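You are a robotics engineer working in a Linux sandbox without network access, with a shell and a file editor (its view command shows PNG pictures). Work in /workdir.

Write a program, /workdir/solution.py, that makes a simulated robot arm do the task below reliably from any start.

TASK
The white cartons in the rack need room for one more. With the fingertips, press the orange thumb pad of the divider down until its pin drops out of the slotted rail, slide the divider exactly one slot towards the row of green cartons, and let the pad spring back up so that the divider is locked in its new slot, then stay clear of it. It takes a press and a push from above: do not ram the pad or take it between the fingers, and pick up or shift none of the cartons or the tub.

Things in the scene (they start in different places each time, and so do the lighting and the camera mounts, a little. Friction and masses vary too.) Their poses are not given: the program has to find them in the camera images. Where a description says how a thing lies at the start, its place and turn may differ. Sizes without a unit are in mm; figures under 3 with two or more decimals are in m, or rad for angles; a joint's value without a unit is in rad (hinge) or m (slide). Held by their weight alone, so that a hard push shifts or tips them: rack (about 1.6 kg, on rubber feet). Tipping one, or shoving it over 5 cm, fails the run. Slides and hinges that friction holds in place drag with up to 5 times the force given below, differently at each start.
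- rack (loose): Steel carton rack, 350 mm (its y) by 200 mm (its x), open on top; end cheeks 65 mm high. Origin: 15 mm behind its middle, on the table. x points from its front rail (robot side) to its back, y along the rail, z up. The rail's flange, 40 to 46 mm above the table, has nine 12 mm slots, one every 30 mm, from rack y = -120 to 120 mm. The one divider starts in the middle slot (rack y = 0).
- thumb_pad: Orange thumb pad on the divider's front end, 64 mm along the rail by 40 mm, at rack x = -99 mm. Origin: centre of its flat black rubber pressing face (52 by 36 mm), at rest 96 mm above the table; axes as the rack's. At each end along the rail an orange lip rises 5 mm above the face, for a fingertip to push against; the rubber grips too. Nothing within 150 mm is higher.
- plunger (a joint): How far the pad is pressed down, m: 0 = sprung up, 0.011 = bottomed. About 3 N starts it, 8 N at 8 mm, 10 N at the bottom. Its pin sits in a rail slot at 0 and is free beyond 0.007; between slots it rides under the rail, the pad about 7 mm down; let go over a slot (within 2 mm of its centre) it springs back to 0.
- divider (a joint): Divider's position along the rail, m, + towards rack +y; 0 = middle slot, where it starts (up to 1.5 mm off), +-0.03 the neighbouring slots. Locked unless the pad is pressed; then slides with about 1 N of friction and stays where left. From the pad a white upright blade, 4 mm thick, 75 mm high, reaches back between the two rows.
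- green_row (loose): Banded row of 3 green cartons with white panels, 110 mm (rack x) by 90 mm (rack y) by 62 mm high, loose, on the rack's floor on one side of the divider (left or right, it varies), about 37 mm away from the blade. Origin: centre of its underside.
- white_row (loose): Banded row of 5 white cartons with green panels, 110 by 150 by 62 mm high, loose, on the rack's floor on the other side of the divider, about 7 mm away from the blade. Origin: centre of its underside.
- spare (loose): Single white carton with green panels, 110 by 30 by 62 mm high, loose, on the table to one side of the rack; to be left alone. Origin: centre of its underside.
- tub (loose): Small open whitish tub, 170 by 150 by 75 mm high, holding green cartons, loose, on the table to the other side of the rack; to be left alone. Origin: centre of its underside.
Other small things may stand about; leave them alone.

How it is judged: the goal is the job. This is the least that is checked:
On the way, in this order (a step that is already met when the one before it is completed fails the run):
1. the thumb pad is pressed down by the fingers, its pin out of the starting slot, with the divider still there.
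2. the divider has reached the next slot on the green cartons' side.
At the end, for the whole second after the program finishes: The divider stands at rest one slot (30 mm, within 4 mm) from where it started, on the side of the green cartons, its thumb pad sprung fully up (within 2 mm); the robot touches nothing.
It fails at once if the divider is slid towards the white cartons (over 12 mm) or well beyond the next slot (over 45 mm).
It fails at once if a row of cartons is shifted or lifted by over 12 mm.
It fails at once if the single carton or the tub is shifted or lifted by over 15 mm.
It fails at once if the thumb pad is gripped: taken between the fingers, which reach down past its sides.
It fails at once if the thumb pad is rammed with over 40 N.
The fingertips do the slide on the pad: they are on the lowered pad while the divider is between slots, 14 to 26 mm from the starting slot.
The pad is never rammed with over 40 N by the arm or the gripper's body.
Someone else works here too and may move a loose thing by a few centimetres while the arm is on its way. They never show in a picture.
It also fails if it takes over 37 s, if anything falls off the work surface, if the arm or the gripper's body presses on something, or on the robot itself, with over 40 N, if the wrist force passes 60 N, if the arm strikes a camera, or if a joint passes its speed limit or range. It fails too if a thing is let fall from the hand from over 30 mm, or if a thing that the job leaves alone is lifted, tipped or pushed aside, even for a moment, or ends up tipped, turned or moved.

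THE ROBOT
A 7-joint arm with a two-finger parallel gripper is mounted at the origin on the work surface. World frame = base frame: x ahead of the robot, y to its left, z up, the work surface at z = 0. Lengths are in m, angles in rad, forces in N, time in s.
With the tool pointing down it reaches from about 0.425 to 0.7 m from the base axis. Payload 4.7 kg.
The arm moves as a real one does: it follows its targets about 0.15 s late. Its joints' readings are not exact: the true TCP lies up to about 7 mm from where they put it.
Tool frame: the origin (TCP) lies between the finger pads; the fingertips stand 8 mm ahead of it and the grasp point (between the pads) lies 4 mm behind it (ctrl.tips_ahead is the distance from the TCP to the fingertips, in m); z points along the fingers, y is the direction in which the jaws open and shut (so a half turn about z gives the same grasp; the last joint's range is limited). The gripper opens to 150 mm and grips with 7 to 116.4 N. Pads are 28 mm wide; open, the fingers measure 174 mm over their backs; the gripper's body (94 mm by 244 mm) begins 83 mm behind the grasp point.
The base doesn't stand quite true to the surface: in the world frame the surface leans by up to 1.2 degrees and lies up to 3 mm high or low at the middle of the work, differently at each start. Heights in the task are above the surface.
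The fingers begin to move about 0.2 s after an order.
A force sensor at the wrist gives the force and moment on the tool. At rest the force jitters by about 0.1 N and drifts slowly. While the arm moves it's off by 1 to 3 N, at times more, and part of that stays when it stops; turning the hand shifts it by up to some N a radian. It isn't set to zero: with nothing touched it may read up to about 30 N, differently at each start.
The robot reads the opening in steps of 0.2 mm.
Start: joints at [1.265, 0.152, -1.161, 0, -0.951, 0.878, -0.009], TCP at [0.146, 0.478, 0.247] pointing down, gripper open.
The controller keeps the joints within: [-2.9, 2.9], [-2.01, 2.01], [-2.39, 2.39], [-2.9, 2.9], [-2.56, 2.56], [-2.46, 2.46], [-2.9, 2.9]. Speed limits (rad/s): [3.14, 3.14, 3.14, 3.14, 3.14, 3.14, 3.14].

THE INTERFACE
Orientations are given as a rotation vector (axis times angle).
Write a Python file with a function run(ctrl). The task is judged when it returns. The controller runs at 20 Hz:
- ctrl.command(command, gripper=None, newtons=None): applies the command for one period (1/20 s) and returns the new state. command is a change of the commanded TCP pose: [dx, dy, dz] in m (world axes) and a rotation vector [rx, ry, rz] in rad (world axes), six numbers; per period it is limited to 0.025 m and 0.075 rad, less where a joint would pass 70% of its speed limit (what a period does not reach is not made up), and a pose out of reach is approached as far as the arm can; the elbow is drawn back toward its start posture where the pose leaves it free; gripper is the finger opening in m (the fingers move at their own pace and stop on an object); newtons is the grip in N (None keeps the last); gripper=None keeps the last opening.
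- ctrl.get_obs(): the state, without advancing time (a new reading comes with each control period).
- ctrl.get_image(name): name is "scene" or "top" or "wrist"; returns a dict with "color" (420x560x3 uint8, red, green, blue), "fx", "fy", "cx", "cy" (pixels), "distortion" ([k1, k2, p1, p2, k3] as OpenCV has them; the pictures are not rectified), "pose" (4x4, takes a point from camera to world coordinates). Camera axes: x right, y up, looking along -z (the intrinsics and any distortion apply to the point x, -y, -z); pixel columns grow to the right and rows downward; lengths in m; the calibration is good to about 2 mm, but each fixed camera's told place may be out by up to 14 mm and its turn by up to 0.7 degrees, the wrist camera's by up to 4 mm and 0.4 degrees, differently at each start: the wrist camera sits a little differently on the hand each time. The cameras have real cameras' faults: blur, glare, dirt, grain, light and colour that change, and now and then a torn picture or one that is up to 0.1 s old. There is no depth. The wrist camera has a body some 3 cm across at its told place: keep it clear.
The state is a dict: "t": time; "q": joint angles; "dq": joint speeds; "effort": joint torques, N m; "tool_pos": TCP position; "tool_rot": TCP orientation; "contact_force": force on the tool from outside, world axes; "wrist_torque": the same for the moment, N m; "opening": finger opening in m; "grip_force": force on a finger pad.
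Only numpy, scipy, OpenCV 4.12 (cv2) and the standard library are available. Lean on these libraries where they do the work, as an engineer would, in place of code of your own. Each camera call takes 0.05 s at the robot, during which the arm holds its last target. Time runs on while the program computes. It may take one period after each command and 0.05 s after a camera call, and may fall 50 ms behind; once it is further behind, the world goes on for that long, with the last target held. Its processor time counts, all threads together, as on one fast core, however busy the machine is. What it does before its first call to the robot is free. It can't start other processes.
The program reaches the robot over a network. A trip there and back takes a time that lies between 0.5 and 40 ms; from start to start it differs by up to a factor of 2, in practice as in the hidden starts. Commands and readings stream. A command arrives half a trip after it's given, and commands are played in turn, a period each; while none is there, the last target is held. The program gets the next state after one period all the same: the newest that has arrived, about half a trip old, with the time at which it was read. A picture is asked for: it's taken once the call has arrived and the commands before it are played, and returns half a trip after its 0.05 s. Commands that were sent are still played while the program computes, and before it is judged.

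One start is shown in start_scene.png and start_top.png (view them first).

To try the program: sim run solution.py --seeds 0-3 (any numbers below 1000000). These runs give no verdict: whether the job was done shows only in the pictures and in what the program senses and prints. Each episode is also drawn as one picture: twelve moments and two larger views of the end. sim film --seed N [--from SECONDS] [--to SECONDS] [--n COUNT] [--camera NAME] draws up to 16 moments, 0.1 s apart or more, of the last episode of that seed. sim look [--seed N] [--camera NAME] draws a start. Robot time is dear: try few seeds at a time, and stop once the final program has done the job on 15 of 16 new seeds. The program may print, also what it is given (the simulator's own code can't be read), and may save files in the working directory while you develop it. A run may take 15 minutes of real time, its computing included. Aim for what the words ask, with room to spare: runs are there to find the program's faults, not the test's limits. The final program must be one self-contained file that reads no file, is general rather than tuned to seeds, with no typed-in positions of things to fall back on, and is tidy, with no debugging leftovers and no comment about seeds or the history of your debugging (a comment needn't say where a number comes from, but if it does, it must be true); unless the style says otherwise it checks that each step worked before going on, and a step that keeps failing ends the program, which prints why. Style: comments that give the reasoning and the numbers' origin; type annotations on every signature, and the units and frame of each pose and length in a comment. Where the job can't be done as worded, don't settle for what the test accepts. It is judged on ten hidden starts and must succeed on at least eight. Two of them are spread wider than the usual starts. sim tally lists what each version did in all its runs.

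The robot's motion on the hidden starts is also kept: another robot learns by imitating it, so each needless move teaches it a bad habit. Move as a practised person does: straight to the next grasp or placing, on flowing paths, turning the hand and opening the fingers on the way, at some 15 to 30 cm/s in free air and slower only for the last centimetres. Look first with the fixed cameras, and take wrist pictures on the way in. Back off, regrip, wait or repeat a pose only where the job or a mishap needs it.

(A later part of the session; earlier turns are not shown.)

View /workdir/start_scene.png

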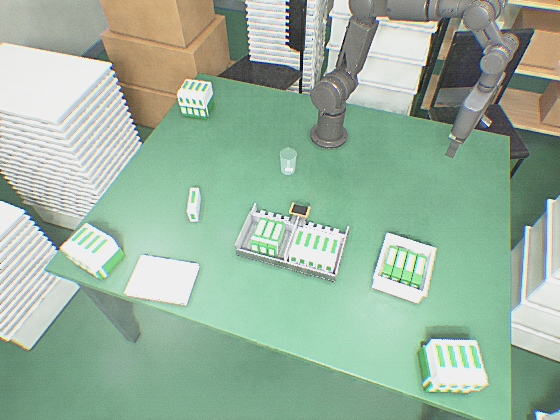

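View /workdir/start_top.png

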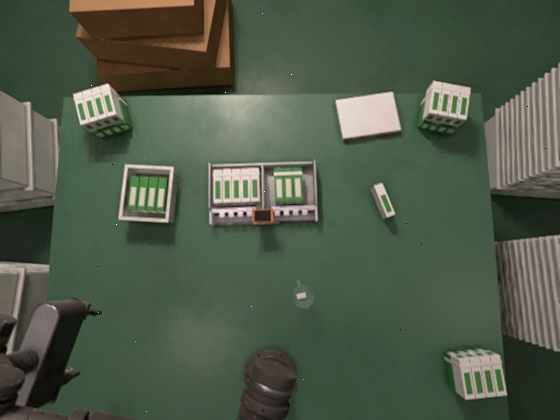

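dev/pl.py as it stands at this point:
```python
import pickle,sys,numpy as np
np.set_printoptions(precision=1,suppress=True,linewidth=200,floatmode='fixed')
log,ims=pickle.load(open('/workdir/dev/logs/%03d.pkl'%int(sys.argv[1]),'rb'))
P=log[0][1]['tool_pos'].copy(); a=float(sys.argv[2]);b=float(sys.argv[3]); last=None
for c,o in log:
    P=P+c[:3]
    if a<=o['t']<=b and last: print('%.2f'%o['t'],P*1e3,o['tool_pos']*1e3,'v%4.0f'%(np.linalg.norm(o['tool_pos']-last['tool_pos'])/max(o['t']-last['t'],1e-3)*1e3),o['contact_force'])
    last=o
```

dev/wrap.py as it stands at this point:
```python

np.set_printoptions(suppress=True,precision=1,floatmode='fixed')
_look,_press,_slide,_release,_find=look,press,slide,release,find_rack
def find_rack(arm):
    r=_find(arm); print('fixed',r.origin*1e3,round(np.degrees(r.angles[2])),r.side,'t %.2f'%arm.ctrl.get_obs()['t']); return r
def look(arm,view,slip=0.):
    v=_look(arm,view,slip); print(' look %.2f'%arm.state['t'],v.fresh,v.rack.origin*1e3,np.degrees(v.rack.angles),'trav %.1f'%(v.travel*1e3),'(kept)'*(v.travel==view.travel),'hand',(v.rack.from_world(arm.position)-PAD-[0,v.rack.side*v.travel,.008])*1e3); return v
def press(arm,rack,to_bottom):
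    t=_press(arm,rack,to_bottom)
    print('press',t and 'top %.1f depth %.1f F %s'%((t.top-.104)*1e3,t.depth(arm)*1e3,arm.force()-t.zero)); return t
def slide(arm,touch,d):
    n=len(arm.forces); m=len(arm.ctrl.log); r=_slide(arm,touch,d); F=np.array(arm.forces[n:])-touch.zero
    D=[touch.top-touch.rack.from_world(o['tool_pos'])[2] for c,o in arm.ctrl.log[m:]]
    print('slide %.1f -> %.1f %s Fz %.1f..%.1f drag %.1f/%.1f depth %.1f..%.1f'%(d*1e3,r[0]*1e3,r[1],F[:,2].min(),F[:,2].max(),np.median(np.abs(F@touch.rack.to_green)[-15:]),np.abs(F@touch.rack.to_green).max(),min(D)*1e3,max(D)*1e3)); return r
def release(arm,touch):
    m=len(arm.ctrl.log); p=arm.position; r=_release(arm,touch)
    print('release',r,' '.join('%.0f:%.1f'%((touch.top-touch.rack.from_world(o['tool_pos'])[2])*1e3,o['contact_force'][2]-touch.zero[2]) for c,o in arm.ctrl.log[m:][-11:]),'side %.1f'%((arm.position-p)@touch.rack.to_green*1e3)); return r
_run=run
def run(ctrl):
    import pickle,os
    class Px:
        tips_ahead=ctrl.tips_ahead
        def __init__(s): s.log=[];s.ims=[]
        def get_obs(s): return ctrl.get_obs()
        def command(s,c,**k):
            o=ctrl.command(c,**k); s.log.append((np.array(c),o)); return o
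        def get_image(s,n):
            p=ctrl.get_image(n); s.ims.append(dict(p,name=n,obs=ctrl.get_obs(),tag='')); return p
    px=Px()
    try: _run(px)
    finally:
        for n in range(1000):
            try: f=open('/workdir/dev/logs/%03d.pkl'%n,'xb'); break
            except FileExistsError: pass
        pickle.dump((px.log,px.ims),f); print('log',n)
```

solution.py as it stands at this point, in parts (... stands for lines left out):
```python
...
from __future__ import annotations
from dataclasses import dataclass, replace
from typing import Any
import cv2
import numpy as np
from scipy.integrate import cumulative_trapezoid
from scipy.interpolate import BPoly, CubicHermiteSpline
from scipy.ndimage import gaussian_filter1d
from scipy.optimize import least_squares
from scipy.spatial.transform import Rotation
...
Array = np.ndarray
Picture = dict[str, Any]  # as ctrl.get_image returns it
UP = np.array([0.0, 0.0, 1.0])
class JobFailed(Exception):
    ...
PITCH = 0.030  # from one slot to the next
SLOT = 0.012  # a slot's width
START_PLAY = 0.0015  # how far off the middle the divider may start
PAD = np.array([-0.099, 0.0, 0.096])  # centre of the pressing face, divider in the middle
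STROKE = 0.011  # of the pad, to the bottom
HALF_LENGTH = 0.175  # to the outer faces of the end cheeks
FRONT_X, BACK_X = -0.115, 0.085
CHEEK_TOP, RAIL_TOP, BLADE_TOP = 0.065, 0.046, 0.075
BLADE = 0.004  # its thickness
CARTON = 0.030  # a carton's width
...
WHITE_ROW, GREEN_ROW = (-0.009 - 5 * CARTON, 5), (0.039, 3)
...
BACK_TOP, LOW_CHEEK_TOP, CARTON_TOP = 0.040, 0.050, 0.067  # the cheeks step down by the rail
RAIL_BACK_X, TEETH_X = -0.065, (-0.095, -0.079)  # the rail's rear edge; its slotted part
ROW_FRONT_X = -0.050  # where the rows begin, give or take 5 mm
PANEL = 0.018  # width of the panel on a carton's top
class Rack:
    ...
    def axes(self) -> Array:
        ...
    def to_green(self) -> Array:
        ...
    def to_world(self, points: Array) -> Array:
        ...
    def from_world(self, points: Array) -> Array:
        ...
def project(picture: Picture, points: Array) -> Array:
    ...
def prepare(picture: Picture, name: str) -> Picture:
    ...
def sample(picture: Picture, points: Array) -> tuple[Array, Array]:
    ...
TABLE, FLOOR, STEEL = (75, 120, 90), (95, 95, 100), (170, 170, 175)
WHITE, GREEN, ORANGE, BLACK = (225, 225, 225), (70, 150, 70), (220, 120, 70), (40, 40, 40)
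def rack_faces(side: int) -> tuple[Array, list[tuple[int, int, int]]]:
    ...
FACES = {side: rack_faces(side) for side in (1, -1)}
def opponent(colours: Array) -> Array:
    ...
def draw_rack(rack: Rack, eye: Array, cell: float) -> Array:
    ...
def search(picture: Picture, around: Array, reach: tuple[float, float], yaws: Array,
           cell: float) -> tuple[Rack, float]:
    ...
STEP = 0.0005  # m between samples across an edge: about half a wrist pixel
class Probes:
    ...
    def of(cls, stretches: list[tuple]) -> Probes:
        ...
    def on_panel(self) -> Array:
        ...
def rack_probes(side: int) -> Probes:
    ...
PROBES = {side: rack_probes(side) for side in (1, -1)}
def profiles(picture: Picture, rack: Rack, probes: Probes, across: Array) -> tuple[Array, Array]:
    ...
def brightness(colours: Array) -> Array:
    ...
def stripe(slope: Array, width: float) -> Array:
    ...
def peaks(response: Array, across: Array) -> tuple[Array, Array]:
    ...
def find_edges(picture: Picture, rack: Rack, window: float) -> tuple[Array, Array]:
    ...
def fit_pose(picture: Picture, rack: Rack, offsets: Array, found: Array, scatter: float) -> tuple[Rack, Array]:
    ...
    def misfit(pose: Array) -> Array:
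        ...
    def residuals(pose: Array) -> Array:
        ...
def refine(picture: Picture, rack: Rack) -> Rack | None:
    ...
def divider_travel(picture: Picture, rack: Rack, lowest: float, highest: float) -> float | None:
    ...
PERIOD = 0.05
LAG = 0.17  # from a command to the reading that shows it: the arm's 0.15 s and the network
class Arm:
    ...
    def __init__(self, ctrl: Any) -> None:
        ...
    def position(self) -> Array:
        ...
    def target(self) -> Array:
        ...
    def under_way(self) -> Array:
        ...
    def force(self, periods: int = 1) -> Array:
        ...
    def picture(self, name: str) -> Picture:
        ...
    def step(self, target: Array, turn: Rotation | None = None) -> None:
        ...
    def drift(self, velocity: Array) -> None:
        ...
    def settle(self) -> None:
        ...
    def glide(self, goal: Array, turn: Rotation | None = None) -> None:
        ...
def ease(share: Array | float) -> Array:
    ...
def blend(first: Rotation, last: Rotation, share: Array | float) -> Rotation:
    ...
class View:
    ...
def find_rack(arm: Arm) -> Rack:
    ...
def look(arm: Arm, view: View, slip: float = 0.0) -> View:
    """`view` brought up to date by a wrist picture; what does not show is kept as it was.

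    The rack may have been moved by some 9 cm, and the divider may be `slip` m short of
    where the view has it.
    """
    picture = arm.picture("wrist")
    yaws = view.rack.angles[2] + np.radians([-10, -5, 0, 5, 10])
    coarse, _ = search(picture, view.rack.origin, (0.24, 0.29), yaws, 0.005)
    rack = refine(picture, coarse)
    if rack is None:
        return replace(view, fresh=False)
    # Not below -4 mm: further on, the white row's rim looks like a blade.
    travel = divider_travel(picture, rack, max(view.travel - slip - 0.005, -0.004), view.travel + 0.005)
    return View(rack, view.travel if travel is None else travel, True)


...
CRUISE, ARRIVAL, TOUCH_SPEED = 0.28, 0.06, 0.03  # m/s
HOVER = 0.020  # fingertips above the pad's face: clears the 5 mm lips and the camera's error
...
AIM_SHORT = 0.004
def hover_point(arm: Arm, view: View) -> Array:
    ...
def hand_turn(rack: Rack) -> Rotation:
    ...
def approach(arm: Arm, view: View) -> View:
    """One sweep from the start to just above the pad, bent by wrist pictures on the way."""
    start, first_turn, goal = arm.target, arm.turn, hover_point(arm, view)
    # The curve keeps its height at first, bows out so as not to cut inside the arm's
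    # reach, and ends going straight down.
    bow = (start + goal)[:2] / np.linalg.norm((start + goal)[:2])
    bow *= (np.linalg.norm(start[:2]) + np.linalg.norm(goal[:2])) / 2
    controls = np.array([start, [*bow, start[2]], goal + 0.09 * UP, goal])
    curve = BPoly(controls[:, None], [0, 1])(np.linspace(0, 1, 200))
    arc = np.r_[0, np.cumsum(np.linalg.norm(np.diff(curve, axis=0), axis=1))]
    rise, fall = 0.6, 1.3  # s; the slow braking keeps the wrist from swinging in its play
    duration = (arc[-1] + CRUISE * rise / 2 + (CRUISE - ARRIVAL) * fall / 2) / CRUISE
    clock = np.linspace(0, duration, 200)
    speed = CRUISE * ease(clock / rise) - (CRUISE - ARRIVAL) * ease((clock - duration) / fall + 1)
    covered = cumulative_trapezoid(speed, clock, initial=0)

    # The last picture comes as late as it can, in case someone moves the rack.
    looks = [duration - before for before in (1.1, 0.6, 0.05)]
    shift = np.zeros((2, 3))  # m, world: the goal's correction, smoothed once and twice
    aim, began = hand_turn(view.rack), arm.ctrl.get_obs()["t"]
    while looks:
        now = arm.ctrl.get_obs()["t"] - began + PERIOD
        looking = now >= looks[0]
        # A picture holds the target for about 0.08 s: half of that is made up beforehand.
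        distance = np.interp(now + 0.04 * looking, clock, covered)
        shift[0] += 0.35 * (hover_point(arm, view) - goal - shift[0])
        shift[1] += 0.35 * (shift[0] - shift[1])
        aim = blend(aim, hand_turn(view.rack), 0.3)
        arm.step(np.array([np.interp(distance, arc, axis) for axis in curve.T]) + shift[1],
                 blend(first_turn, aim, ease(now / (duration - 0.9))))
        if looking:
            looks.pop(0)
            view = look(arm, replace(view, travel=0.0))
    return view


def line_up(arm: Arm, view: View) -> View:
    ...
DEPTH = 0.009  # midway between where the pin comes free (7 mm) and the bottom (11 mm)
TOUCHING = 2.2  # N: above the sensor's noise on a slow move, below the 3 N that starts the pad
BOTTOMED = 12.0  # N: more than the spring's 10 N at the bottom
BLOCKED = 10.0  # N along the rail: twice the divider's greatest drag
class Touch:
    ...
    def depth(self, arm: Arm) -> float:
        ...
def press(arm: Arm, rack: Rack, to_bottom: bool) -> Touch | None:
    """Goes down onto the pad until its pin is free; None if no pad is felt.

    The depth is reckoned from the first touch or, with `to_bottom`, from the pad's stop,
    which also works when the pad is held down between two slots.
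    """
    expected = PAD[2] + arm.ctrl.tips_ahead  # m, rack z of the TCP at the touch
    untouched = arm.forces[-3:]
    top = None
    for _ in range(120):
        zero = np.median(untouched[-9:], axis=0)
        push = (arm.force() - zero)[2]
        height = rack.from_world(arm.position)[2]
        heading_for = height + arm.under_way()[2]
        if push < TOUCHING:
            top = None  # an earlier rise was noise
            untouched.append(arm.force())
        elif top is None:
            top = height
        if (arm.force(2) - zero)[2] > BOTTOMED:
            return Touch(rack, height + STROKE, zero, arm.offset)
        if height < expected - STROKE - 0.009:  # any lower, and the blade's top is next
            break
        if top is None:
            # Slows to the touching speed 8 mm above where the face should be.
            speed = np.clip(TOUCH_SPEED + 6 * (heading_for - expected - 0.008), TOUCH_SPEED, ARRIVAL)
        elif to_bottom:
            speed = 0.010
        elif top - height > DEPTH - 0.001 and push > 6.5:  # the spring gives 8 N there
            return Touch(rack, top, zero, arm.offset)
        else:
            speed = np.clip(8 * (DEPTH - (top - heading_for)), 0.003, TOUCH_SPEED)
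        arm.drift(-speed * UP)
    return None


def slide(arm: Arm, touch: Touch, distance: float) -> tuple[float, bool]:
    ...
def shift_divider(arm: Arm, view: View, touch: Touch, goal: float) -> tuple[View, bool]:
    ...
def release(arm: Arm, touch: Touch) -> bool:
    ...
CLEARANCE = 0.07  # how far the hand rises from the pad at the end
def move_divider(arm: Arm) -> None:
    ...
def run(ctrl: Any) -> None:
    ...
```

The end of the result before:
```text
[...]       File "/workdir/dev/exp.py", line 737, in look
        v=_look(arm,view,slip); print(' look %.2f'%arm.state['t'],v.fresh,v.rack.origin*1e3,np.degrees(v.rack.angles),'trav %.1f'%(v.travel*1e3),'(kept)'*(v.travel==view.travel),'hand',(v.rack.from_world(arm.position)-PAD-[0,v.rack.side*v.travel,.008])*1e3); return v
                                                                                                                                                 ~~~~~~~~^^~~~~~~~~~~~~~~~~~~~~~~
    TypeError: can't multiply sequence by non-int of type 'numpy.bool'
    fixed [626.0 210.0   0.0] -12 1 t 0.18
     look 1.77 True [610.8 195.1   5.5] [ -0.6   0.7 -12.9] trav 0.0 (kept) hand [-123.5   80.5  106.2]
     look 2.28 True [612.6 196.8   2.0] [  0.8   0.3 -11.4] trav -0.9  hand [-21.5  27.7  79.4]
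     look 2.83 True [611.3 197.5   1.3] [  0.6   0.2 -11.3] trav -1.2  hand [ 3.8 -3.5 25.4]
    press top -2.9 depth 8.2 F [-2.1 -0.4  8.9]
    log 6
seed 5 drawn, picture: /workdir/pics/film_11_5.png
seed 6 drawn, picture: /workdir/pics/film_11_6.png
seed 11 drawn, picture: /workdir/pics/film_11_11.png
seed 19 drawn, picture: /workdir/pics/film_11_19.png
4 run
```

```bash
cd /workdir; sed -i "s/'(kept)'\*(v.travel==view.travel)/'(kept)'*int(v.travel==view.travel)/" dev/wrap.py; python3 dev/pl.py 5 1.4 4;echo; python3 dev/pl.py 7 1.5 4.2
```

```text
1.40 [355.0 315.8 222.3] [321.6 355.6 236.7] v 286 [  5.5 -14.0  -2.4]
1.45 [364.8 305.9 220.0] [331.8 345.7 234.9] v 286 [  6.2 -13.2  -2.7]
1.50 [374.5 295.9 217.5] [341.7 335.7 233.0] v 285 [  4.0 -13.3  -2.6]
1.55 [384.0 285.9 214.8] [351.4 325.5 231.5] v 283 [  5.6 -12.3  -3.0]
1.60 [393.4 275.9 211.9] [361.0 315.3 230.1] v 282 [  5.5 -11.7  -3.8]
1.65 [402.4 266.0 208.8] [370.9 305.3 228.8] v 281 [  5.4 -11.7  -2.1]
1.70 [417.9 248.8 202.7] [380.7 295.4 226.7] v 282 [  4.4 -12.5  -2.0]
1.89 [433.1 231.1 195.2] [419.7 251.3 214.6] v 314 [  6.7 -13.9  -3.1]
1.94 [448.1 213.6 187.0] [423.7 244.9 213.6] v 151 [  6.1 -15.0  -2.2]
1.99 [454.6 205.8 182.5] [422.6 246.1 212.5] v  39 [  6.2 -14.8   1.0]
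2.04 [460.5 198.6 177.7] [427.7 240.5 208.1] v 175 [-2.4 -2.2  1.1]
2.09 [465.8 192.1 172.9] [442.0 225.1 201.5] v 441 [  6.4 -11.0  -1.3]
2.14 [470.5 186.2 167.9] [455.8 209.4 195.7] v 435 [  8.1 -13.3  -3.4]
2.19 [477.2 177.5 159.0] [463.0 199.9 191.1] v 254 [  6.0 -15.0  -1.9]
2.33 [482.5 170.2 149.0] [476.3 183.9 175.3] v 184 [  6.3 -16.1  -3.7]
2.38 [484.2 167.6 144.1] [480.1 178.5 170.7] v 163 [  6.5 -15.6  -3.6]
2.43 [485.5 165.5 139.4] [483.1 173.3 167.3] v 137 [  5.6 -17.2  -0.2]
2.48 [486.4 164.1 134.9] [485.0 170.9 161.4] v 133 [  5.6 -12.8  -1.3]
2.53 [487.0 163.0 130.7] [486.3 168.0 154.1] v 159 [  6.1 -14.9  -3.4]
2.58 [487.3 162.3 126.9] [487.2 165.4 148.2] v 131 [  6.5 -15.4  -2.3]
2.63 [487.6 162.0 123.4] [488.3 163.6 143.2] v 109 [  5.2 -13.6  -1.8]
2.68 [487.6 161.8 120.1] [489.3 162.4 138.4] v  99 [  6.0 -13.4  -1.8]
2.73 [487.7 161.8 114.7] [489.7 161.7 134.1] v  89 [  5.4 -13.3  -2.5]
2.88 [487.7 161.8 111.7] [490.4 161.2 123.0] v  79 [  5.5 -13.4  -3.3]
2.92 [487.7 161.8 108.8] [489.6 161.2 120.2] v  57 [  6.2 -13.8  -3.6]
2.98 [487.7 161.8 106.6] [489.0 161.4 118.9] v  28 [  6.2 -13.9  -1.9]
3.02 [487.7 161.8 105.1] [488.9 162.1 117.2] v  38 [  5.7 -13.8  -1.6]
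3.08 [487.7 161.8 103.6] [489.0 163.3 114.5] v  57 [  5.6 -13.0  -3.2]
3.12 [487.7 161.8 102.1] [488.4 164.5 112.1] v  56 [  5.3 -14.1  -2.4]
3.17 [487.7 161.8 100.6] [488.1 166.0 110.2] v  49 [  5.3 -13.7  -2.0]
3.23 [487.7 161.8  99.1] [488.4 165.8 108.6] v  33 [  5.5 -13.2  -1.6]
3.27 [487.7 161.8  97.6] [489.1 164.6 107.0] v  42 [  4.8 -13.4  -1.7]
3.33 [487.7 161.8  96.1] [489.4 164.0 105.4] v  35 [  4.9 -13.6  -1.6]
3.38 [487.7 161.8  94.6] [489.5 163.6 103.9] v  31 [  4.8 -12.9   0.4]
3.42 [487.7 161.8  93.1] [489.5 163.5 103.0] v  19 [  2.7 -11.0   1.7]
3.48 [487.7 161.8  91.9] [489.6 163.4 101.7] v  26 [ 2.1 -9.8  2.3]
3.52 [487.7 161.8  91.1] [489.6 163.4 100.1] v  31 [ 2.2 -8.4  2.8]
3.58 [487.7 161.8  90.7] [489.5 163.4  98.8] v  27 [ 2.1 -8.3  4.1]
3.62 [487.7 161.8  90.3] [489.5 163.4  97.6] v  23 [ 1.2 -8.4  4.6]
3.67 [487.7 161.8  90.1] [489.5 163.3  96.8] v  18 [ 1.4 -7.8  5.0]
3.73 [487.7 161.8  89.9] [489.5 163.3  96.2] v  12 [ 1.8 -8.1  5.8]
3.77 [487.7 161.8  89.7] [489.5 163.4  95.7] v   8 [ 1.3 -8.5  5.7]

1.52 [340.9 247.8 214.4] [313.3 296.7 229.7] v 297 [-8.8  7.5 -2.7]
1.57 [348.3 235.9 211.9] [321.7 284.7 227.8] v 296 [-10.6   6.1  -1.9]
1.62 [355.4 224.1 209.3] [329.9 272.5 225.8] v 296 [-9.7  6.8 -2.7]
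1.68 [362.2 212.3 206.4] [337.9 260.3 223.5] v 295 [-9.8  7.5 -2.8]
1.73 [373.8 191.9 200.9] [345.6 248.1 221.1] v 294 [-9.4  6.8 -2.6]
1.86 [385.6 171.9 194.7] [364.6 213.7 212.8] v 301 [-10.1   6.8  -3.9]
1.91 [391.9 161.8 191.2] [371.2 199.7 210.2] v 314 [-1.2 -6.9 -5.5]
1.96 [397.8 152.2 187.4] [373.5 194.3 208.5] v 123 [-16.2  20.7  -1.3]
2.01 [403.3 143.2 183.5] [378.0 184.6 205.2] v 222 [-8.6  4.6 -4.4]
2.06 [408.3 134.7 179.3] [382.8 175.2 202.7] v 218 [-11.1   6.8  -2.7]
2.11 [412.7 126.9 174.9] [390.5 163.5 199.5] v 286 [-9.7  9.9 -1.0]
2.16 [416.6 119.8 170.4] [397.7 151.6 195.7] v 289 [-8.6  7.3 -3.4]
2.21 [420.0 113.5 165.7] [404.0 139.5 191.6] v 285 [-7.8  4.1 -4.0]
2.26 [424.7 104.1 157.3] [408.5 131.3 187.5] v 203 [-9.6  5.8 -2.8]
2.38 [428.1  97.4 148.5] [417.4 116.6 174.8] v 171 [-8.0  6.0 -3.7]
2.43 [429.8  94.4 142.9] [420.3 109.8 170.4] v 172 [-8.7  4.5 -3.5]
2.48 [431.2  92.1 137.4] [423.2 105.1 167.0] v 130 [-9.6  5.0 -0.2]
2.53 [432.3  90.3 132.2] [426.4 103.3 161.2] v 137 [-9.9  7.7 -1.2]
2.58 [433.1  89.0 127.4] [428.7 100.3 154.6] v 153 [-9.2  7.0 -3.5]
2.63 [433.6  88.1 123.1] [430.2  96.9 148.7] v 139 [-9.5  6.0 -2.7]
2.68 [434.0  87.5 119.2] [431.3  94.9 143.1] v 121 [-9.2  6.9 -3.1]
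2.73 [434.1  87.2 115.6] [432.3  93.2 137.9] v 111 [-9.3  6.8 -4.0]
2.78 [434.2  87.1 110.0] [433.1  92.1 133.3] v  97 [-8.5  6.0 -2.3]
2.92 [434.2  87.1 107.0] [433.9  91.2 122.0] v  85 [-9.6  7.3 -3.7]
2.97 [434.2  87.1 104.0] [433.2  90.9 119.3] v  56 [-9.9  7.1 -3.6]
3.02 [434.2  87.1 101.0] [433.3  90.8 117.8] v  30 [-9.9  7.5 -2.5]
3.07 [434.2  87.1  98.1] [434.4  91.0 115.7] v  47 [-8.9  7.6 -2.2]
3.12 [434.2  87.1  96.3] [434.5  91.0 113.0] v  54 [-10.1   7.0  -2.9]
3.17 [434.2  87.1  94.8] [434.3  91.0 110.0] v  60 [-10.0   7.0  -3.2]
3.22 [434.2  87.1  93.3] [434.1  90.9 107.3] v  55 [-9.9  6.7 -3.5]
3.27 [434.2  87.1  91.8] [434.1  90.9 105.1] v  44 [-9.6  7.2 -3.8]
3.32 [434.2  87.1  90.3] [434.3  90.9 103.3] v  35 [-9.5  7.2 -3.2]
3.37 [434.2  87.1  88.8] [434.4  91.0 101.7] v  32 [-9.6  8.0 -3.1]
3.42 [434.2  87.1  87.3] [434.5  91.0 100.2] v  31 [-9.2  7.8 -3.1]
3.47 [434.2  87.1  85.8] [434.5  91.0  98.7] v  31 [-9.1  7.5 -2.3]
3.52 [434.2  87.1  84.3] [434.5  91.0  97.2] v  30 [-10.1   7.3   0.2]
3.57 [434.2  87.1  82.8] [434.5  91.0  96.2] v  20 [-10.7   6.9   1.9]
3.62 [434.2  87.1  81.7] [434.5  91.0  94.8] v  27 [-10.5   6.6   2.2]
3.67 [434.2  87.1  80.9] [434.5  91.0  93.4] v  28 [-11.4   7.5   3.2]
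3.72 [434.2  87.1  80.4] [434.5  90.9  92.2] v  25 [-11.4   7.5   3.1]
3.77 [434.2  87.1  80.0] [434.5  90.9  91.1] v  22 [-11.0   7.3   3.8]
3.82 [434.2  87.1  79.7] [434.5  90.9  90.2] v  16 [-10.8   7.3   4.1]
3.87 [434.2  87.1  79.5] [434.5  90.9  89.7] v  12 [-11.2   7.0   4.5]
3.92 [434.2  87.1  79.3] [434.5  90.9  89.2] v   9 [-11.1   7.4   5.2]
3.97 [434.2  87.1  79.2] [434.5  90.9  88.9] v   7 [-11.3   7.1   5.5]
```

```bash
cd /workdir; python3 - <<'E'
s=open('solution.py').read()
s=s.replace('''    # The last picture comes as late as it can, in case someone moves the rack.
    looks = [duration - before for before in (1.1, 0.6, 0.05)]''','''    # A picture holds the target, which would jerk the hand at full speed, so the first comes
    # well into the braking. The second comes as late as it can, in case the rack is moved.
    looks = [duration - 0.7, duration - 0.05]''')
s=s.replace("rise, fall = 0.6, 1.3","rise, fall = 0.6, 1.5").replace("# A picture holds the target for about 0.08 s: half","# The hold lasts about 0.08 s: half")
s=s.replace("(0.24, 0.29), yaws, 0.005)","(0.24, 0.29), yaws, 0.006)").replace("0.003, TOUCH_SPEED)","0.005, TOUCH_SPEED)")
open('solution.py','w').write(s)
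E
cat > dev/t7.py <<'E'
import sys,pickle,time,numpy as np
sys.path.insert(0,'/workdir'); import solution as S
class A:
    def picture(s,n): return S.prepare(s.im,n)
a=A();log,ims=pickle.load(open('/workdir/dev/logs/005.pkl','rb'))
a.im=ims[0];t=time.process_time();v=S.View(S.find_rack(a));print(time.process_time()-t)
for im in ims[1:]:
    a.im=im;t=time.process_time();v=S.look(a,v);print(v.fresh,v.travel,time.process_time()-t)
E
python3 dev/t7.py; cat solution.py dev/wrap.py > dev/exp.py; sim run dev/exp.py --seeds 5,6,19,23
```

```text
0.11019863399999985
True 0.0 0.04101494400000005
True 8.579299901612103e-05 0.03737701700000007
True -0.0006410835247952491 0.03628443700000017
True -0.0006597364898771048 0.03741212199999988
seed 5: ran (8.83 s, 0.07 s of it while the program computed)
  peaks (forces smoothed over 0.04 s; joint_speed as a share of its limit): {'wrist_N': 12.28, 'joint_speed': 0.19}
  printed:
    fixed [590.0 156.0   0.0] -6 1 t 0.15
     look 2.29 True [589.6 155.7  -2.1] [ 0.6  0.6 -5.9] trav 0.1  hand [-30.6  30.9  79.8]
     look 2.93 True [588.7 156.9  -1.7] [ 0.8  1.1 -5.7] trav -0.5  hand [-3.3 -2.3 19.6]
    press top -0.6 depth 8.2 F [-4.2  5.4  8.4]
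     look 3.98 True [588.5 157.0  -1.7] [ 0.8  1.0 -5.7] trav -0.6  hand [-2.7 -1.2 -9.0]
    slide 30.6 -> 31.0 True Fz 7.9..10.1 drag 4.6/5.5 depth 9.0..10.6
     look 5.77 True [588.5 156.9  -1.7] [ 0.8  1.0 -5.7] trav 29.6  hand [-2.9 -0.3 -9.4]
    release True 8:7.5 7:7.3 6:6.0 5:6.2 4:6.2 4:4.4 3:3.8 1:2.9 -1:-0.6 -4:-1.3 -6:-0.7 side 1.6
     look 7.52 True [588.7 156.8  -1.2] [ 0.8  0.9 -5.8] trav 30.6  hand [-3.7  3.4 86.4]
    Done: the divider is locked 30.6 mm from the middle slot.
    log 10
seed 6: ran (8.82 s, 0.1 s of it while the program computed)
  peaks (forces smoothed over 0.04 s; joint_speed as a share of its limit): {'wrist_N': 10.09, 'joint_speed': 0.21}
  printed:
    fixed [542.0  54.0   0.0] -6 1 t 0.17
     look 2.48 True [535.8  57.3   3.1] [ 0.3  1.6 -3.3] trav -0.8  hand [-20.1  38.8  70.5]
     look 3.12 True [535.3  58.0   2.7] [ 0.3  1.8 -3.1] trav -0.8  hand [-2.2 -3.5 22.1]
    press top -4.4 depth 8.3 F [-1.5 -1.0  8.7]
     look 4.31 True [535.5  58.0   2.7] [ 0.2  1.5 -3.1] trav -0.9  hand [ -1.5  -2.4 -12.9]
    slide 30.9 -> 31.2 True Fz 8.3..10.0 drag 2.2/3.4 depth 8.8..10.2
     look 5.75 True [535.5  57.8   2.7] [ 0.2  1.7 -3.1] trav 29.3  hand [ -2.0  -1.2 -13.1]
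    release True 8:8.0 7:7.8 6:7.5 5:6.7 4:6.4 3:5.6 2:4.8 1:3.4 -1:-0.0 -3:-0.3 -5:-0.7 side 5.2
     look 7.50 True [535.4  58.1   2.9] [ 0.2  1.6 -3.2] trav 29.6  hand [-4.4  0.2 81.2]
    Done: the divider is locked 29.6 mm from the middle slot.
    log 11
seed 19: ran (8.87 s, 0.11 s of it while the program computed)
  peaks (forces smoothed over 0.04 s; joint_speed as a share of its limit): {'wrist_N': 12.69, 'joint_speed': 0.24}
  printed:
    fixed [626.0 210.0   0.0] -12 1 t 0.18
     look 2.27 True [612.9 196.5   3.0] [  1.0   0.0 -11.5] trav -0.7  hand [-22.5  37.6  73.1]
     look 2.92 True [611.3 197.5   1.3] [  0.6   0.1 -11.3] trav -0.8  hand [ 5.0 -5.2 23.5]
    press top -2.7 depth 8.3 F [-1.4  1.1  8.3]
     look 4.17 True [611.4 197.6   1.1] [  0.5   0.0 -11.2] trav -1.2  hand [  3.5  -4.2 -11.1]
    slide 31.2 -> 31.9 True Fz 8.5..11.7 drag 3.4/4.8 depth 8.9..10.5
     look 5.82 True [611.2 197.5   1.2] [  0.5  -0.0 -11.3] trav 30.0  hand [  3.7  -3.4 -11.1]
    release True 8:7.7 7:6.9 6:6.7 5:6.4 4:6.4 4:5.5 3:5.4 1:4.2 -1:3.3 -2:-0.2 -4:-0.3 side -0.1
     look 7.56 True [611.4 197.5   1.9] [  0.8   0.1 -11.4] trav 31.4  hand [ 3.0 -1.1 83.0]
    Done: the divider is locked 31.4 mm from the middle slot.
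    log 9
seed 23: ran (9.36 s, 0.08 s of it while the program computed)
  peaks (forces smoothed over 0.04 s; joint_speed as a share of its limit): {'wrist_N': 13.02, 'joint_speed': 0.18}
  printed:
    fixed [716.0 102.0   0.0] -12 -1 t 0.15
     look 2.67 True [705.8 112.5   2.1] [-1.1 -0.1 -9.9] trav 0.3  hand [-30.0  23.3  74.0]
     look 3.36 True [704.6 113.6   1.7] [-0.9  0.5 -9.9] trav -0.4  hand [-3.2  0.7 24.1]
    press top -4.7 depth 8.2 F [-1.9 -0.1  8.2]
     look 4.69 True [704.8 113.7   1.7] [-0.8  0.5 -9.9] trav -0.4  hand [ -3.3   1.3 -13.2]
    slide 30.4 -> 30.4 True Fz 8.1..9.5 drag 4.9/5.6 depth 8.8..9.9
     look 6.28 True [704.4 113.8   1.8] [ -0.8   0.4 -10.1] trav 29.7  hand [ -2.5   0.6 -13.5]
    release True 8:8.2 8:7.9 7:7.5 6:6.8 5:6.3 4:5.5 2:4.0 1:3.6 -1:0.6 -2:-0.9 -3:-0.3 side 0.4
     look 8.05 True [704.8 113.5   2.3] [-0.9  0.4 -9.9] trav 30.2  hand [-4.0 -2.8 80.5]
    Done: the divider is locked 30.2 mm from the middle slot.
    log 12
seed 5 drawn, picture: /workdir/pics/film_15_5.png
seed 6 drawn, picture: /workdir/pics/film_15_6.png
seed 19 drawn, picture: /workdir/pics/film_15_19.png
seed 23 drawn, picture: /workdir/pics/film_15_23.png
4 run
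```

View /workdir/pics/film_15_19.png

```bash
cd /workdir; python3 dev/pl.py 9 1.9 8; echo;  python3 dev/pl.py 11 5.4 7.5
```

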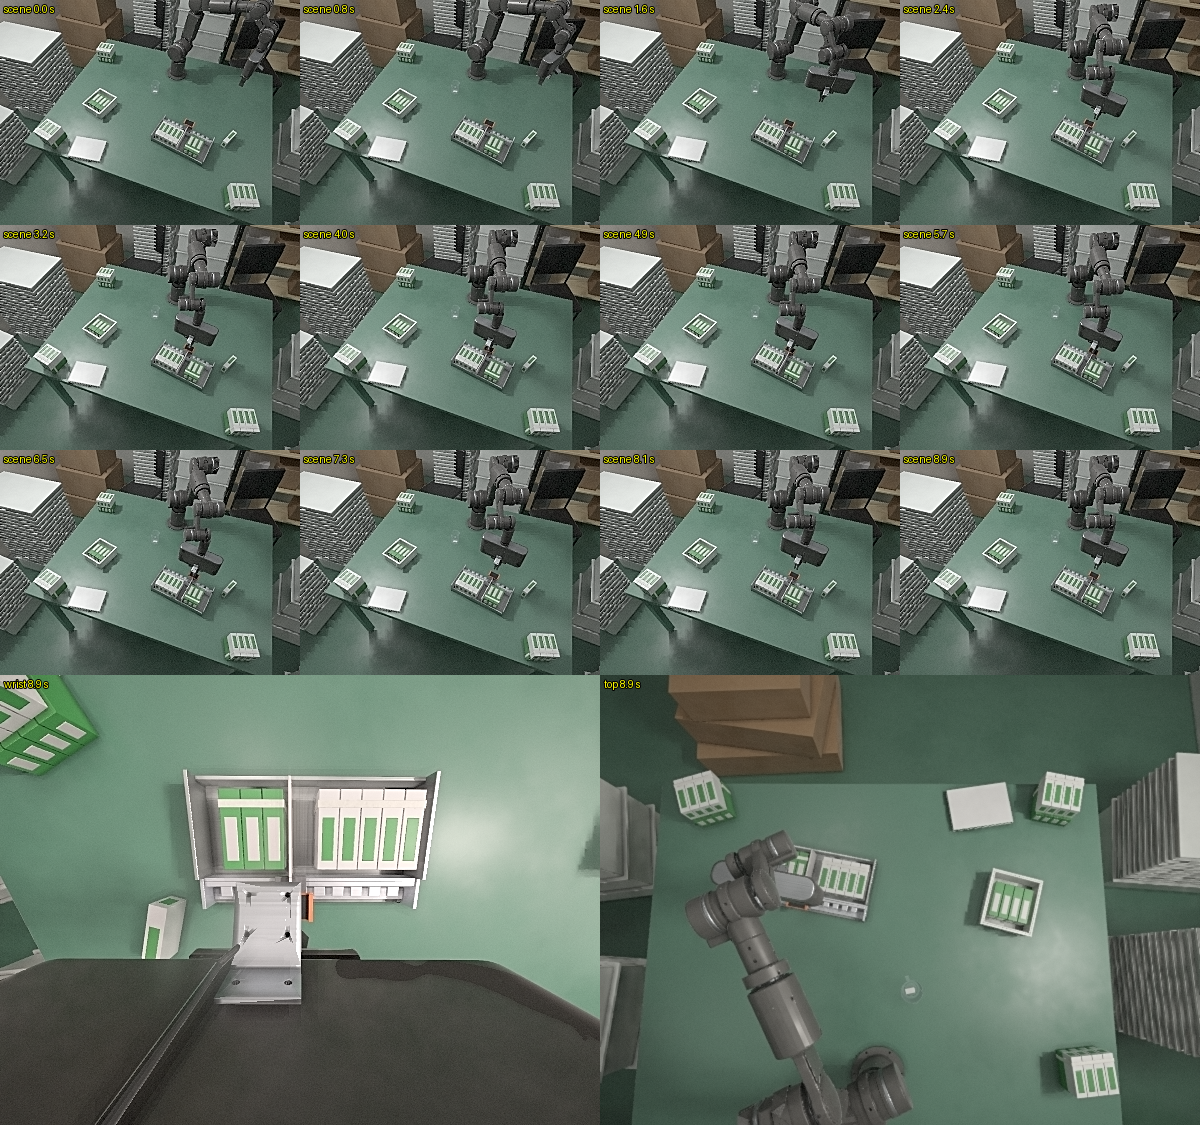

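```text
1.93 [481.5 269.8 189.5] [445.4 301.4 207.9] v 255 [ -2.7 -12.2  12.6]
1.98 [488.6 263.8 185.5] [454.8 294.0 204.4] v 249 [ -3.1 -10.8  12.0]
2.03 [495.1 258.1 181.3] [463.7 286.6 200.7] v 243 [ -2.9 -12.6  10.7]
2.08 [501.1 252.9 177.0] [472.2 279.3 196.9] v 237 [ -2.5 -11.9  12.2]
2.13 [506.4 248.2 172.6] [480.3 272.0 193.0] v 231 [ -3.1 -10.9  12.0]
2.18 [514.4 240.9 164.6] [487.9 264.8 188.9] v 225 [ -4.0 -12.7  12.0]
2.33 [519.6 232.4 155.9] [507.2 249.1 175.6] v 199 [ -2.5 -11.3   9.6]
2.38 [520.0 227.2 152.0] [511.5 244.8 172.2] v 139 [ -2.2 -14.7   9.2]
2.42 [519.9 222.6 148.1] [514.0 243.0 171.1] v  64 [ -4.5 -13.7  12.5]
2.48 [519.6 218.7 144.4] [517.2 241.4 168.4] v  90 [ -2.4 -14.4  13.4]
2.52 [519.2 215.6 140.6] [519.8 239.5 163.1] v 125 [ -1.1 -11.4  11.1]
2.58 [518.9 213.2 137.0] [519.1 234.9 156.9] v 155 [ -5.8 -10.6  10.6]
2.62 [518.5 211.2 133.5] [518.5 228.1 150.4] v 189 [ -2.7 -12.4   9.9]
2.67 [518.1 209.8 130.2] [518.1 221.7 144.7] v 171 [ -3.9 -12.8  10.3]
2.73 [517.7 208.8 127.0] [518.4 215.8 140.9] v 139 [ -3.1 -12.7  10.6]
2.77 [517.3 208.1 124.1] [519.4 210.6 137.9] v 122 [ -2.8 -14.0  11.2]
2.83 [516.8 207.9 120.2] [520.1 206.8 134.8] v  98 [ -2.0 -15.3  11.0]
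2.98 [516.8 207.9 117.2] [516.8 209.2 126.2] v  64 [ -4.4 -11.5  10.7]
3.02 [516.8 207.9 114.2] [515.8 209.8 124.5] v  39 [ -4.2 -10.6  10.6]
3.08 [516.8 207.9 111.2] [515.6 210.4 123.8] v  20 [ -3.7 -12.1  11.9]
3.12 [516.8 207.9 108.8] [515.8 211.2 122.3] v  33 [ -3.2 -12.5  12.6]
3.17 [516.8 207.9 107.3] [515.8 211.8 120.1] v  47 [ -2.9 -11.8  11.4]
3.23 [516.8 207.9 105.8] [515.4 212.2 118.0] v  43 [ -4.4 -11.2  11.5]
3.27 [516.8 207.9 104.3] [515.4 212.7 116.3] v  37 [ -3.8 -11.1  10.9]
3.33 [516.8 207.9 102.8] [515.4 213.0 114.8] v  30 [ -3.8 -10.8  10.8]
3.38 [516.8 207.9 101.3] [515.8 212.7 113.6] v  26 [ -3.9 -11.7  11.2]
3.42 [516.8 207.9  99.8] [516.3 212.0 112.2] v  34 [ -3.9 -12.0  12.2]
3.48 [516.8 207.9  98.3] [516.5 211.5 110.2] v  41 [ -3.4 -11.8  12.1]
3.52 [516.8 207.9  96.8] [516.4 210.9 108.1] v  44 [ -3.6 -12.8  12.1]
3.58 [516.8 207.9  95.3] [516.4 210.4 106.1] v  41 [ -3.4 -11.6  11.3]
3.62 [516.8 207.9  93.8] [516.5 210.1 104.2] v  38 [ -3.5 -11.7  11.7]
3.67 [516.8 207.9  92.3] [516.5 210.0 102.8] v  29 [ -4.0 -11.3  15.1]
3.73 [516.8 207.9  90.8] [516.5 210.1 101.7] v  20 [ -4.6 -10.8  16.8]
3.77 [516.8 207.9  89.6] [516.5 210.0 100.2] v  31 [ -4.8 -10.2  17.3]
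3.83 [516.8 207.9  89.0] [516.5 210.0  98.5] v  33 [ -4.6 -10.1  17.2]
3.88 [516.8 207.9  88.6] [516.5 210.1  97.2] v  26 [ -4.6 -10.3  18.2]
3.92 [516.8 207.9  88.3] [516.5 210.1  96.2] v  21 [ -5.0 -10.2  19.1]
3.98 [516.8 207.9  88.1] [516.5 210.1  95.4] v  16 [ -5.2 -10.0  19.3]
4.03 [516.8 207.9  87.8] [516.5 210.1  94.9] v  10 [ -5.0 -10.0  19.6]
4.08 [516.8 207.9  87.6] [516.5 210.1  94.5] v   7 [ -5.2 -10.6  19.8]
4.22 [516.9 208.5  88.0] [516.5 210.1  93.8] v   5 [ -5.4 -10.4  20.6]
4.27 [517.2 209.6  88.9] [516.5 210.1  93.7] v   2 [ -5.4 -10.6  20.6]
4.32 [517.5 211.4  90.2] [516.5 210.1  93.6] v   1 [ -5.4 -10.6  21.1]
4.37 [517.9 213.4  91.1] [516.5 210.1  93.4] v   4 [ -5.3 -10.6  21.2]
4.42 [518.3 215.3  91.2] [516.5 210.1  93.0] v  10 [ -4.9 -10.2  21.6]
4.47 [518.7 217.3  91.4] [516.5 210.2  92.3] v  14 [ -4.3 -12.3  23.2]
4.52 [519.1 219.2  91.6] [516.5 210.4  92.4] v   4 [ -4.6 -14.0  21.6]
4.57 [519.5 221.2  91.8] [516.6 210.3  92.4] v   3 [ -6.1 -12.4  22.8]
4.62 [519.9 223.2  92.1] [516.6 210.4  92.4] v   2 [ -6.2 -14.2  22.1]
4.67 [520.3 225.1  92.3] [516.7 210.6  92.4] v   6 [ -7.2 -14.1  22.8]
4.72 [520.7 227.1  92.5] [516.8 211.0  92.4] v   7 [ -8.3 -14.5  23.0]
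4.77 [521.1 229.0  92.7] [517.0 212.2  92.5] v  25 [ -8.2 -15.9  21.9]
4.82 [521.5 231.0  93.0] [517.5 214.7  92.5] v  51 [ -8.1 -14.5  20.9]
4.87 [521.8 233.0  93.2] [518.0 216.9  92.7] v  45 [ -8.4 -14.4  20.9]
4.92 [522.2 234.9  93.4] [518.3 218.8  92.9] v  39 [ -8.1 -14.9  21.5]
4.97 [522.6 236.9  93.5] [518.7 220.7  93.0] v  39 [ -7.6 -14.6  20.6]
5.02 [523.0 238.9  93.7] [519.1 222.7  93.2] v  40 [ -8.2 -14.3  20.2]
5.07 [523.4 240.8  93.8] [519.5 224.6  93.4] v  40 [ -7.7 -14.7  20.6]
5.12 [523.8 242.8  93.9] [519.8 226.6  93.5] v  40 [ -8.0 -14.5  21.2]
5.17 [524.2 244.6  94.0] [520.2 228.5  93.6] v  40 [ -7.8 -14.9  20.6]
5.22 [524.5 246.1  94.1] [520.6 230.4  93.7] v  40 [ -8.4 -14.4  20.9]
5.27 [524.7 247.2  94.1] [521.0 232.4  93.8] v  39 [ -7.9 -14.5  20.9]
5.32 [524.9 248.1  94.2] [521.3 234.2  93.9] v  37 [ -7.7 -14.4  21.5]
5.37 [525.0 248.8  94.2] [521.6 235.9  94.0] v  34 [ -7.6 -14.5  20.7]
5.42 [525.1 249.3  94.2] [521.9 237.3  94.0] v  30 [ -7.7 -14.3  20.7]
5.47 [525.2 249.7  94.2] [522.2 238.6  94.1] v  25 [ -7.9 -14.5  20.5]
5.52 [525.2 249.9  94.2] [522.3 239.6  94.1] v  21 [ -7.5 -14.2  20.4]
5.57 [525.2 249.9  94.2] [522.5 240.4  94.2] v  16 [ -8.0 -14.2  20.1]
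5.62 [525.2 249.9  94.2] [522.6 240.9  94.2] v  11 [ -7.7 -14.2  20.0]
5.67 [525.2 249.9  94.2] [522.7 241.2  94.2] v   7 [ -7.9 -14.6  20.3]
5.72 [525.2 249.9  94.2] [522.7 241.4  94.2] v   3 [ -7.6 -14.5  20.2]
5.87 [525.2 249.9  95.0] [522.7 241.5  94.2] v   1 [ -7.8 -14.7  20.3]
5.92 [525.2 249.9  96.5] [522.7 241.5  94.2] v   0 [ -8.0 -14.5  20.3]
5.97 [525.2 249.9  98.0] [522.7 241.5  94.3] v   2 [ -7.9 -14.7  20.0]
6.02 [525.2 249.9  99.5] [522.7 241.5  94.7] v   7 [ -7.6 -14.6  19.4]
6.07 [525.2 249.9 101.0] [522.7 241.5  95.3] v  13 [ -8.4 -14.5  19.2]
6.12 [525.2 249.9 102.5] [522.8 241.6  96.1] v  16 [ -8.1 -14.4  18.4]
6.17 [524.8 248.0 104.0] [522.8 241.7  97.0] v  17 [ -8.3 -14.3  18.2]
6.22 [524.4 246.0 105.5] [522.9 241.8  97.9] v  19 [ -8.9 -14.3  17.9]
6.27 [524.1 244.0 106.9] [522.9 242.0  98.7] v  16 [ -8.4 -13.9  17.9]
6.32 [523.7 242.1 108.4] [522.8 242.2  98.9] v   6 [ -6.2 -14.3  17.0]
6.37 [523.6 241.9 109.9] [522.8 242.1 100.0] v  22 [ -5.6 -12.8  16.9]
6.42 [523.6 241.9 111.4] [522.8 242.0 101.9] v  38 [ -5.6 -12.6  15.7]
6.47 [523.6 241.9 112.9] [522.7 242.0 103.7] v  37 [ -3.3 -12.7  14.8]
6.52 [523.6 241.9 114.4] [522.5 241.8 105.2] v  30 [ -4.0 -12.0  11.3]
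6.57 [523.6 241.9 115.9] [521.8 241.4 107.1] v  41 [ -4.9 -11.7  11.1]
6.62 [523.6 241.9 118.2] [521.7 241.4 109.9] v  55 [ -3.8 -12.4  11.1]
6.67 [523.6 241.9 122.0] [522.4 241.8 112.9] v  62 [ -2.9 -12.5  11.2]
6.72 [523.6 241.9 126.9] [522.9 242.0 115.7] v  58 [ -3.2 -11.5  10.9]
6.77 [523.6 241.9 132.8] [523.0 242.0 118.6] v  59 [ -3.0 -12.0  10.8]
6.82 [523.6 241.9 139.4] [522.9 242.0 122.2] v  72 [ -3.6 -12.0  10.7]
6.87 [523.6 241.9 146.4] [523.0 242.1 127.0] v  94 [ -4.1 -11.3  10.3]
6.92 [523.6 241.9 153.5] [523.3 242.2 132.7] v 115 [ -3.9 -11.7  11.3]
6.97 [523.6 241.9 160.6] [523.6 242.3 139.2] v 130 [ -2.5 -12.5  10.5]
7.02 [523.6 241.9 167.2] [523.9 242.4 146.1] v 139 [ -2.8 -11.9  11.0]
7.07 [523.6 241.9 173.3] [524.0 242.7 153.3] v 143 [ -3.0 -12.6  11.5]
7.12 [523.6 241.9 178.4] [524.0 243.0 160.4] v 142 [ -4.4 -11.7  12.5]
7.17 [523.6 241.9 182.4] [523.9 243.3 167.2] v 137 [ -4.5 -11.7  12.1]
7.22 [523.6 241.9 185.0] [523.9 243.5 173.5] v 126 [ -3.7 -12.0  11.6]
7.27 [523.6 241.9 185.9] [523.9 243.6 179.0] v 110 [ -3.2 -13.0  11.7]
7.32 [523.6 241.9 185.9] [523.9 243.8 183.5] v  90 [ -3.9 -12.2  11.4]
7.37 [523.6 241.9 185.9] [523.8 243.8 186.7] v  64 [ -4.0 -12.2  12.2]
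7.42 [523.6 241.9 185.9] [523.7 243.9 188.5] v  36 [ -3.6 -12.8  12.4]
7.47 [523.6 241.9 185.9] [523.4 243.8 189.2] v  14 [ -3.5 -12.4  11.9]

5.41 [433.9  93.4  95.8] [438.7  88.1  96.6] v  22 [-2.9  7.8 10.4]
5.46 [433.9  93.7  95.8] [438.8  89.0  96.6] v  18 [-2.8  7.5 10.9]
5.51 [433.9  93.7  95.8] [438.8  89.7  96.6] v  14 [-2.9  7.4 11.1]
5.56 [433.9  93.7  95.8] [438.9  90.2  96.6] v  10 [-2.8  6.9 10.9]
5.61 [433.9  93.7  95.8] [438.9  90.6  96.6] v   7 [-3.0  7.4 10.8]
5.66 [433.9  93.7  95.8] [438.9  90.8  96.6] v   4 [-2.4  7.1 10.7]
5.80 [433.9  93.7  96.6] [438.9  90.9  96.6] v   1 [-2.7  7.1 10.4]
5.85 [433.9  93.7  98.1] [438.9  90.9  96.6] v   0 [-2.7  7.0 10.7]
5.90 [433.9  93.7  99.6] [438.9  90.9  96.6] v   0 [-2.3  7.4 10.2]
5.95 [433.9  93.7 101.1] [438.9  90.9  96.9] v   7 [-2.4  7.7  9.8]
6.00 [433.9  93.7 102.6] [439.0  90.9  97.7] v  15 [-3.2  7.7  9.6]
6.05 [433.9  93.7 104.1] [439.0  91.0  98.4] v  16 [-3.6  7.7  9.4]
6.10 [433.8  91.7 105.6] [439.1  91.0  99.3] v  18 [-4.2  7.6  9.0]
6.15 [433.8  91.0 107.1] [439.1  91.0 100.3] v  18 [-3.9  8.0  8.3]
6.20 [433.8  91.0 108.6] [439.1  91.0 101.2] v  18 [-3.6  8.0  8.0]
6.25 [433.8  91.0 110.1] [439.1  91.0 102.0] v  18 [-2.6  8.7  7.2]
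6.30 [433.8  91.0 111.6] [439.2  91.0 103.3] v  26 [-2.5  8.7  6.4]
6.35 [433.8  91.0 113.1] [439.2  91.0 104.8] v  30 [-2.2  8.8  5.0]
6.40 [433.8  91.0 114.6] [438.9  91.5 106.7] v  40 [-2.7  8.3  1.6]
6.45 [433.8  91.0 116.1] [436.8  94.9 108.5] v  87 [-4.6 16.0  1.3]
6.50 [433.8  91.0 117.6] [435.8  96.2 110.8] v  56 [-4.6 11.3  0.9]
6.55 [433.8  91.0 119.9] [436.4  97.9 113.5] v  64 [-3.2  8.5  1.8]
6.60 [433.8  91.0 123.6] [436.8  99.5 116.1] v  62 [-3.6 13.3  1.5]
6.65 [433.8  91.0 128.6] [437.3  98.1 118.5] v  57 [-3.8  9.6  0.9]
6.70 [433.8  91.0 134.5] [437.6  96.6 121.1] v  60 [-2.9  9.9  0.4]
6.75 [433.8  91.0 141.1] [437.7  95.5 124.6] v  72 [-3.0 10.3  0.4]
6.80 [433.8  91.0 148.0] [438.0  95.0 129.2] v  93 [-2.8 10.3  1.5]
6.85 [433.8  91.0 155.2] [438.4  94.6 134.7] v 112 [-3.2 10.2  1.6]
6.90 [433.8  91.0 162.2] [438.7  94.2 141.1] v 127 [-3.2  8.9  1.4]
6.95 [433.8  91.0 168.9] [439.0  94.0 147.9] v 136 [-3.2 10.4  2.4]
7.00 [433.8  91.0 174.9] [439.2  93.9 154.9] v 141 [-4.1  9.7  2.0]
7.05 [433.8  91.0 180.0] [439.4  93.8 162.0] v 141 [-3.8 10.6  2.5]
7.10 [433.8  91.0 184.0] [439.5  93.5 168.8] v 136 [-3.7 10.2  2.5]
7.15 [433.8  91.0 186.6] [439.6  93.2 175.0] v 126 [-3.1  9.5  2.5]
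7.20 [433.8  91.0 187.6] [439.7  93.1 180.5] v 110 [-2.8  9.7  2.1]
7.25 [433.8  91.0 187.6] [439.8  92.9 185.0] v  90 [-3.3 10.1  2.0]
7.30 [433.8  91.0 187.6] [439.8  92.9 188.2] v  64 [-3.2 10.3  3.7]
7.35 [433.8  91.0 187.6] [439.7  92.8 190.0] v  36 [-3.5 10.0  2.9]
7.40 [433.8  91.0 187.6] [439.4  92.7 190.7] v  15 [-2.9 10.0  2.4]
```

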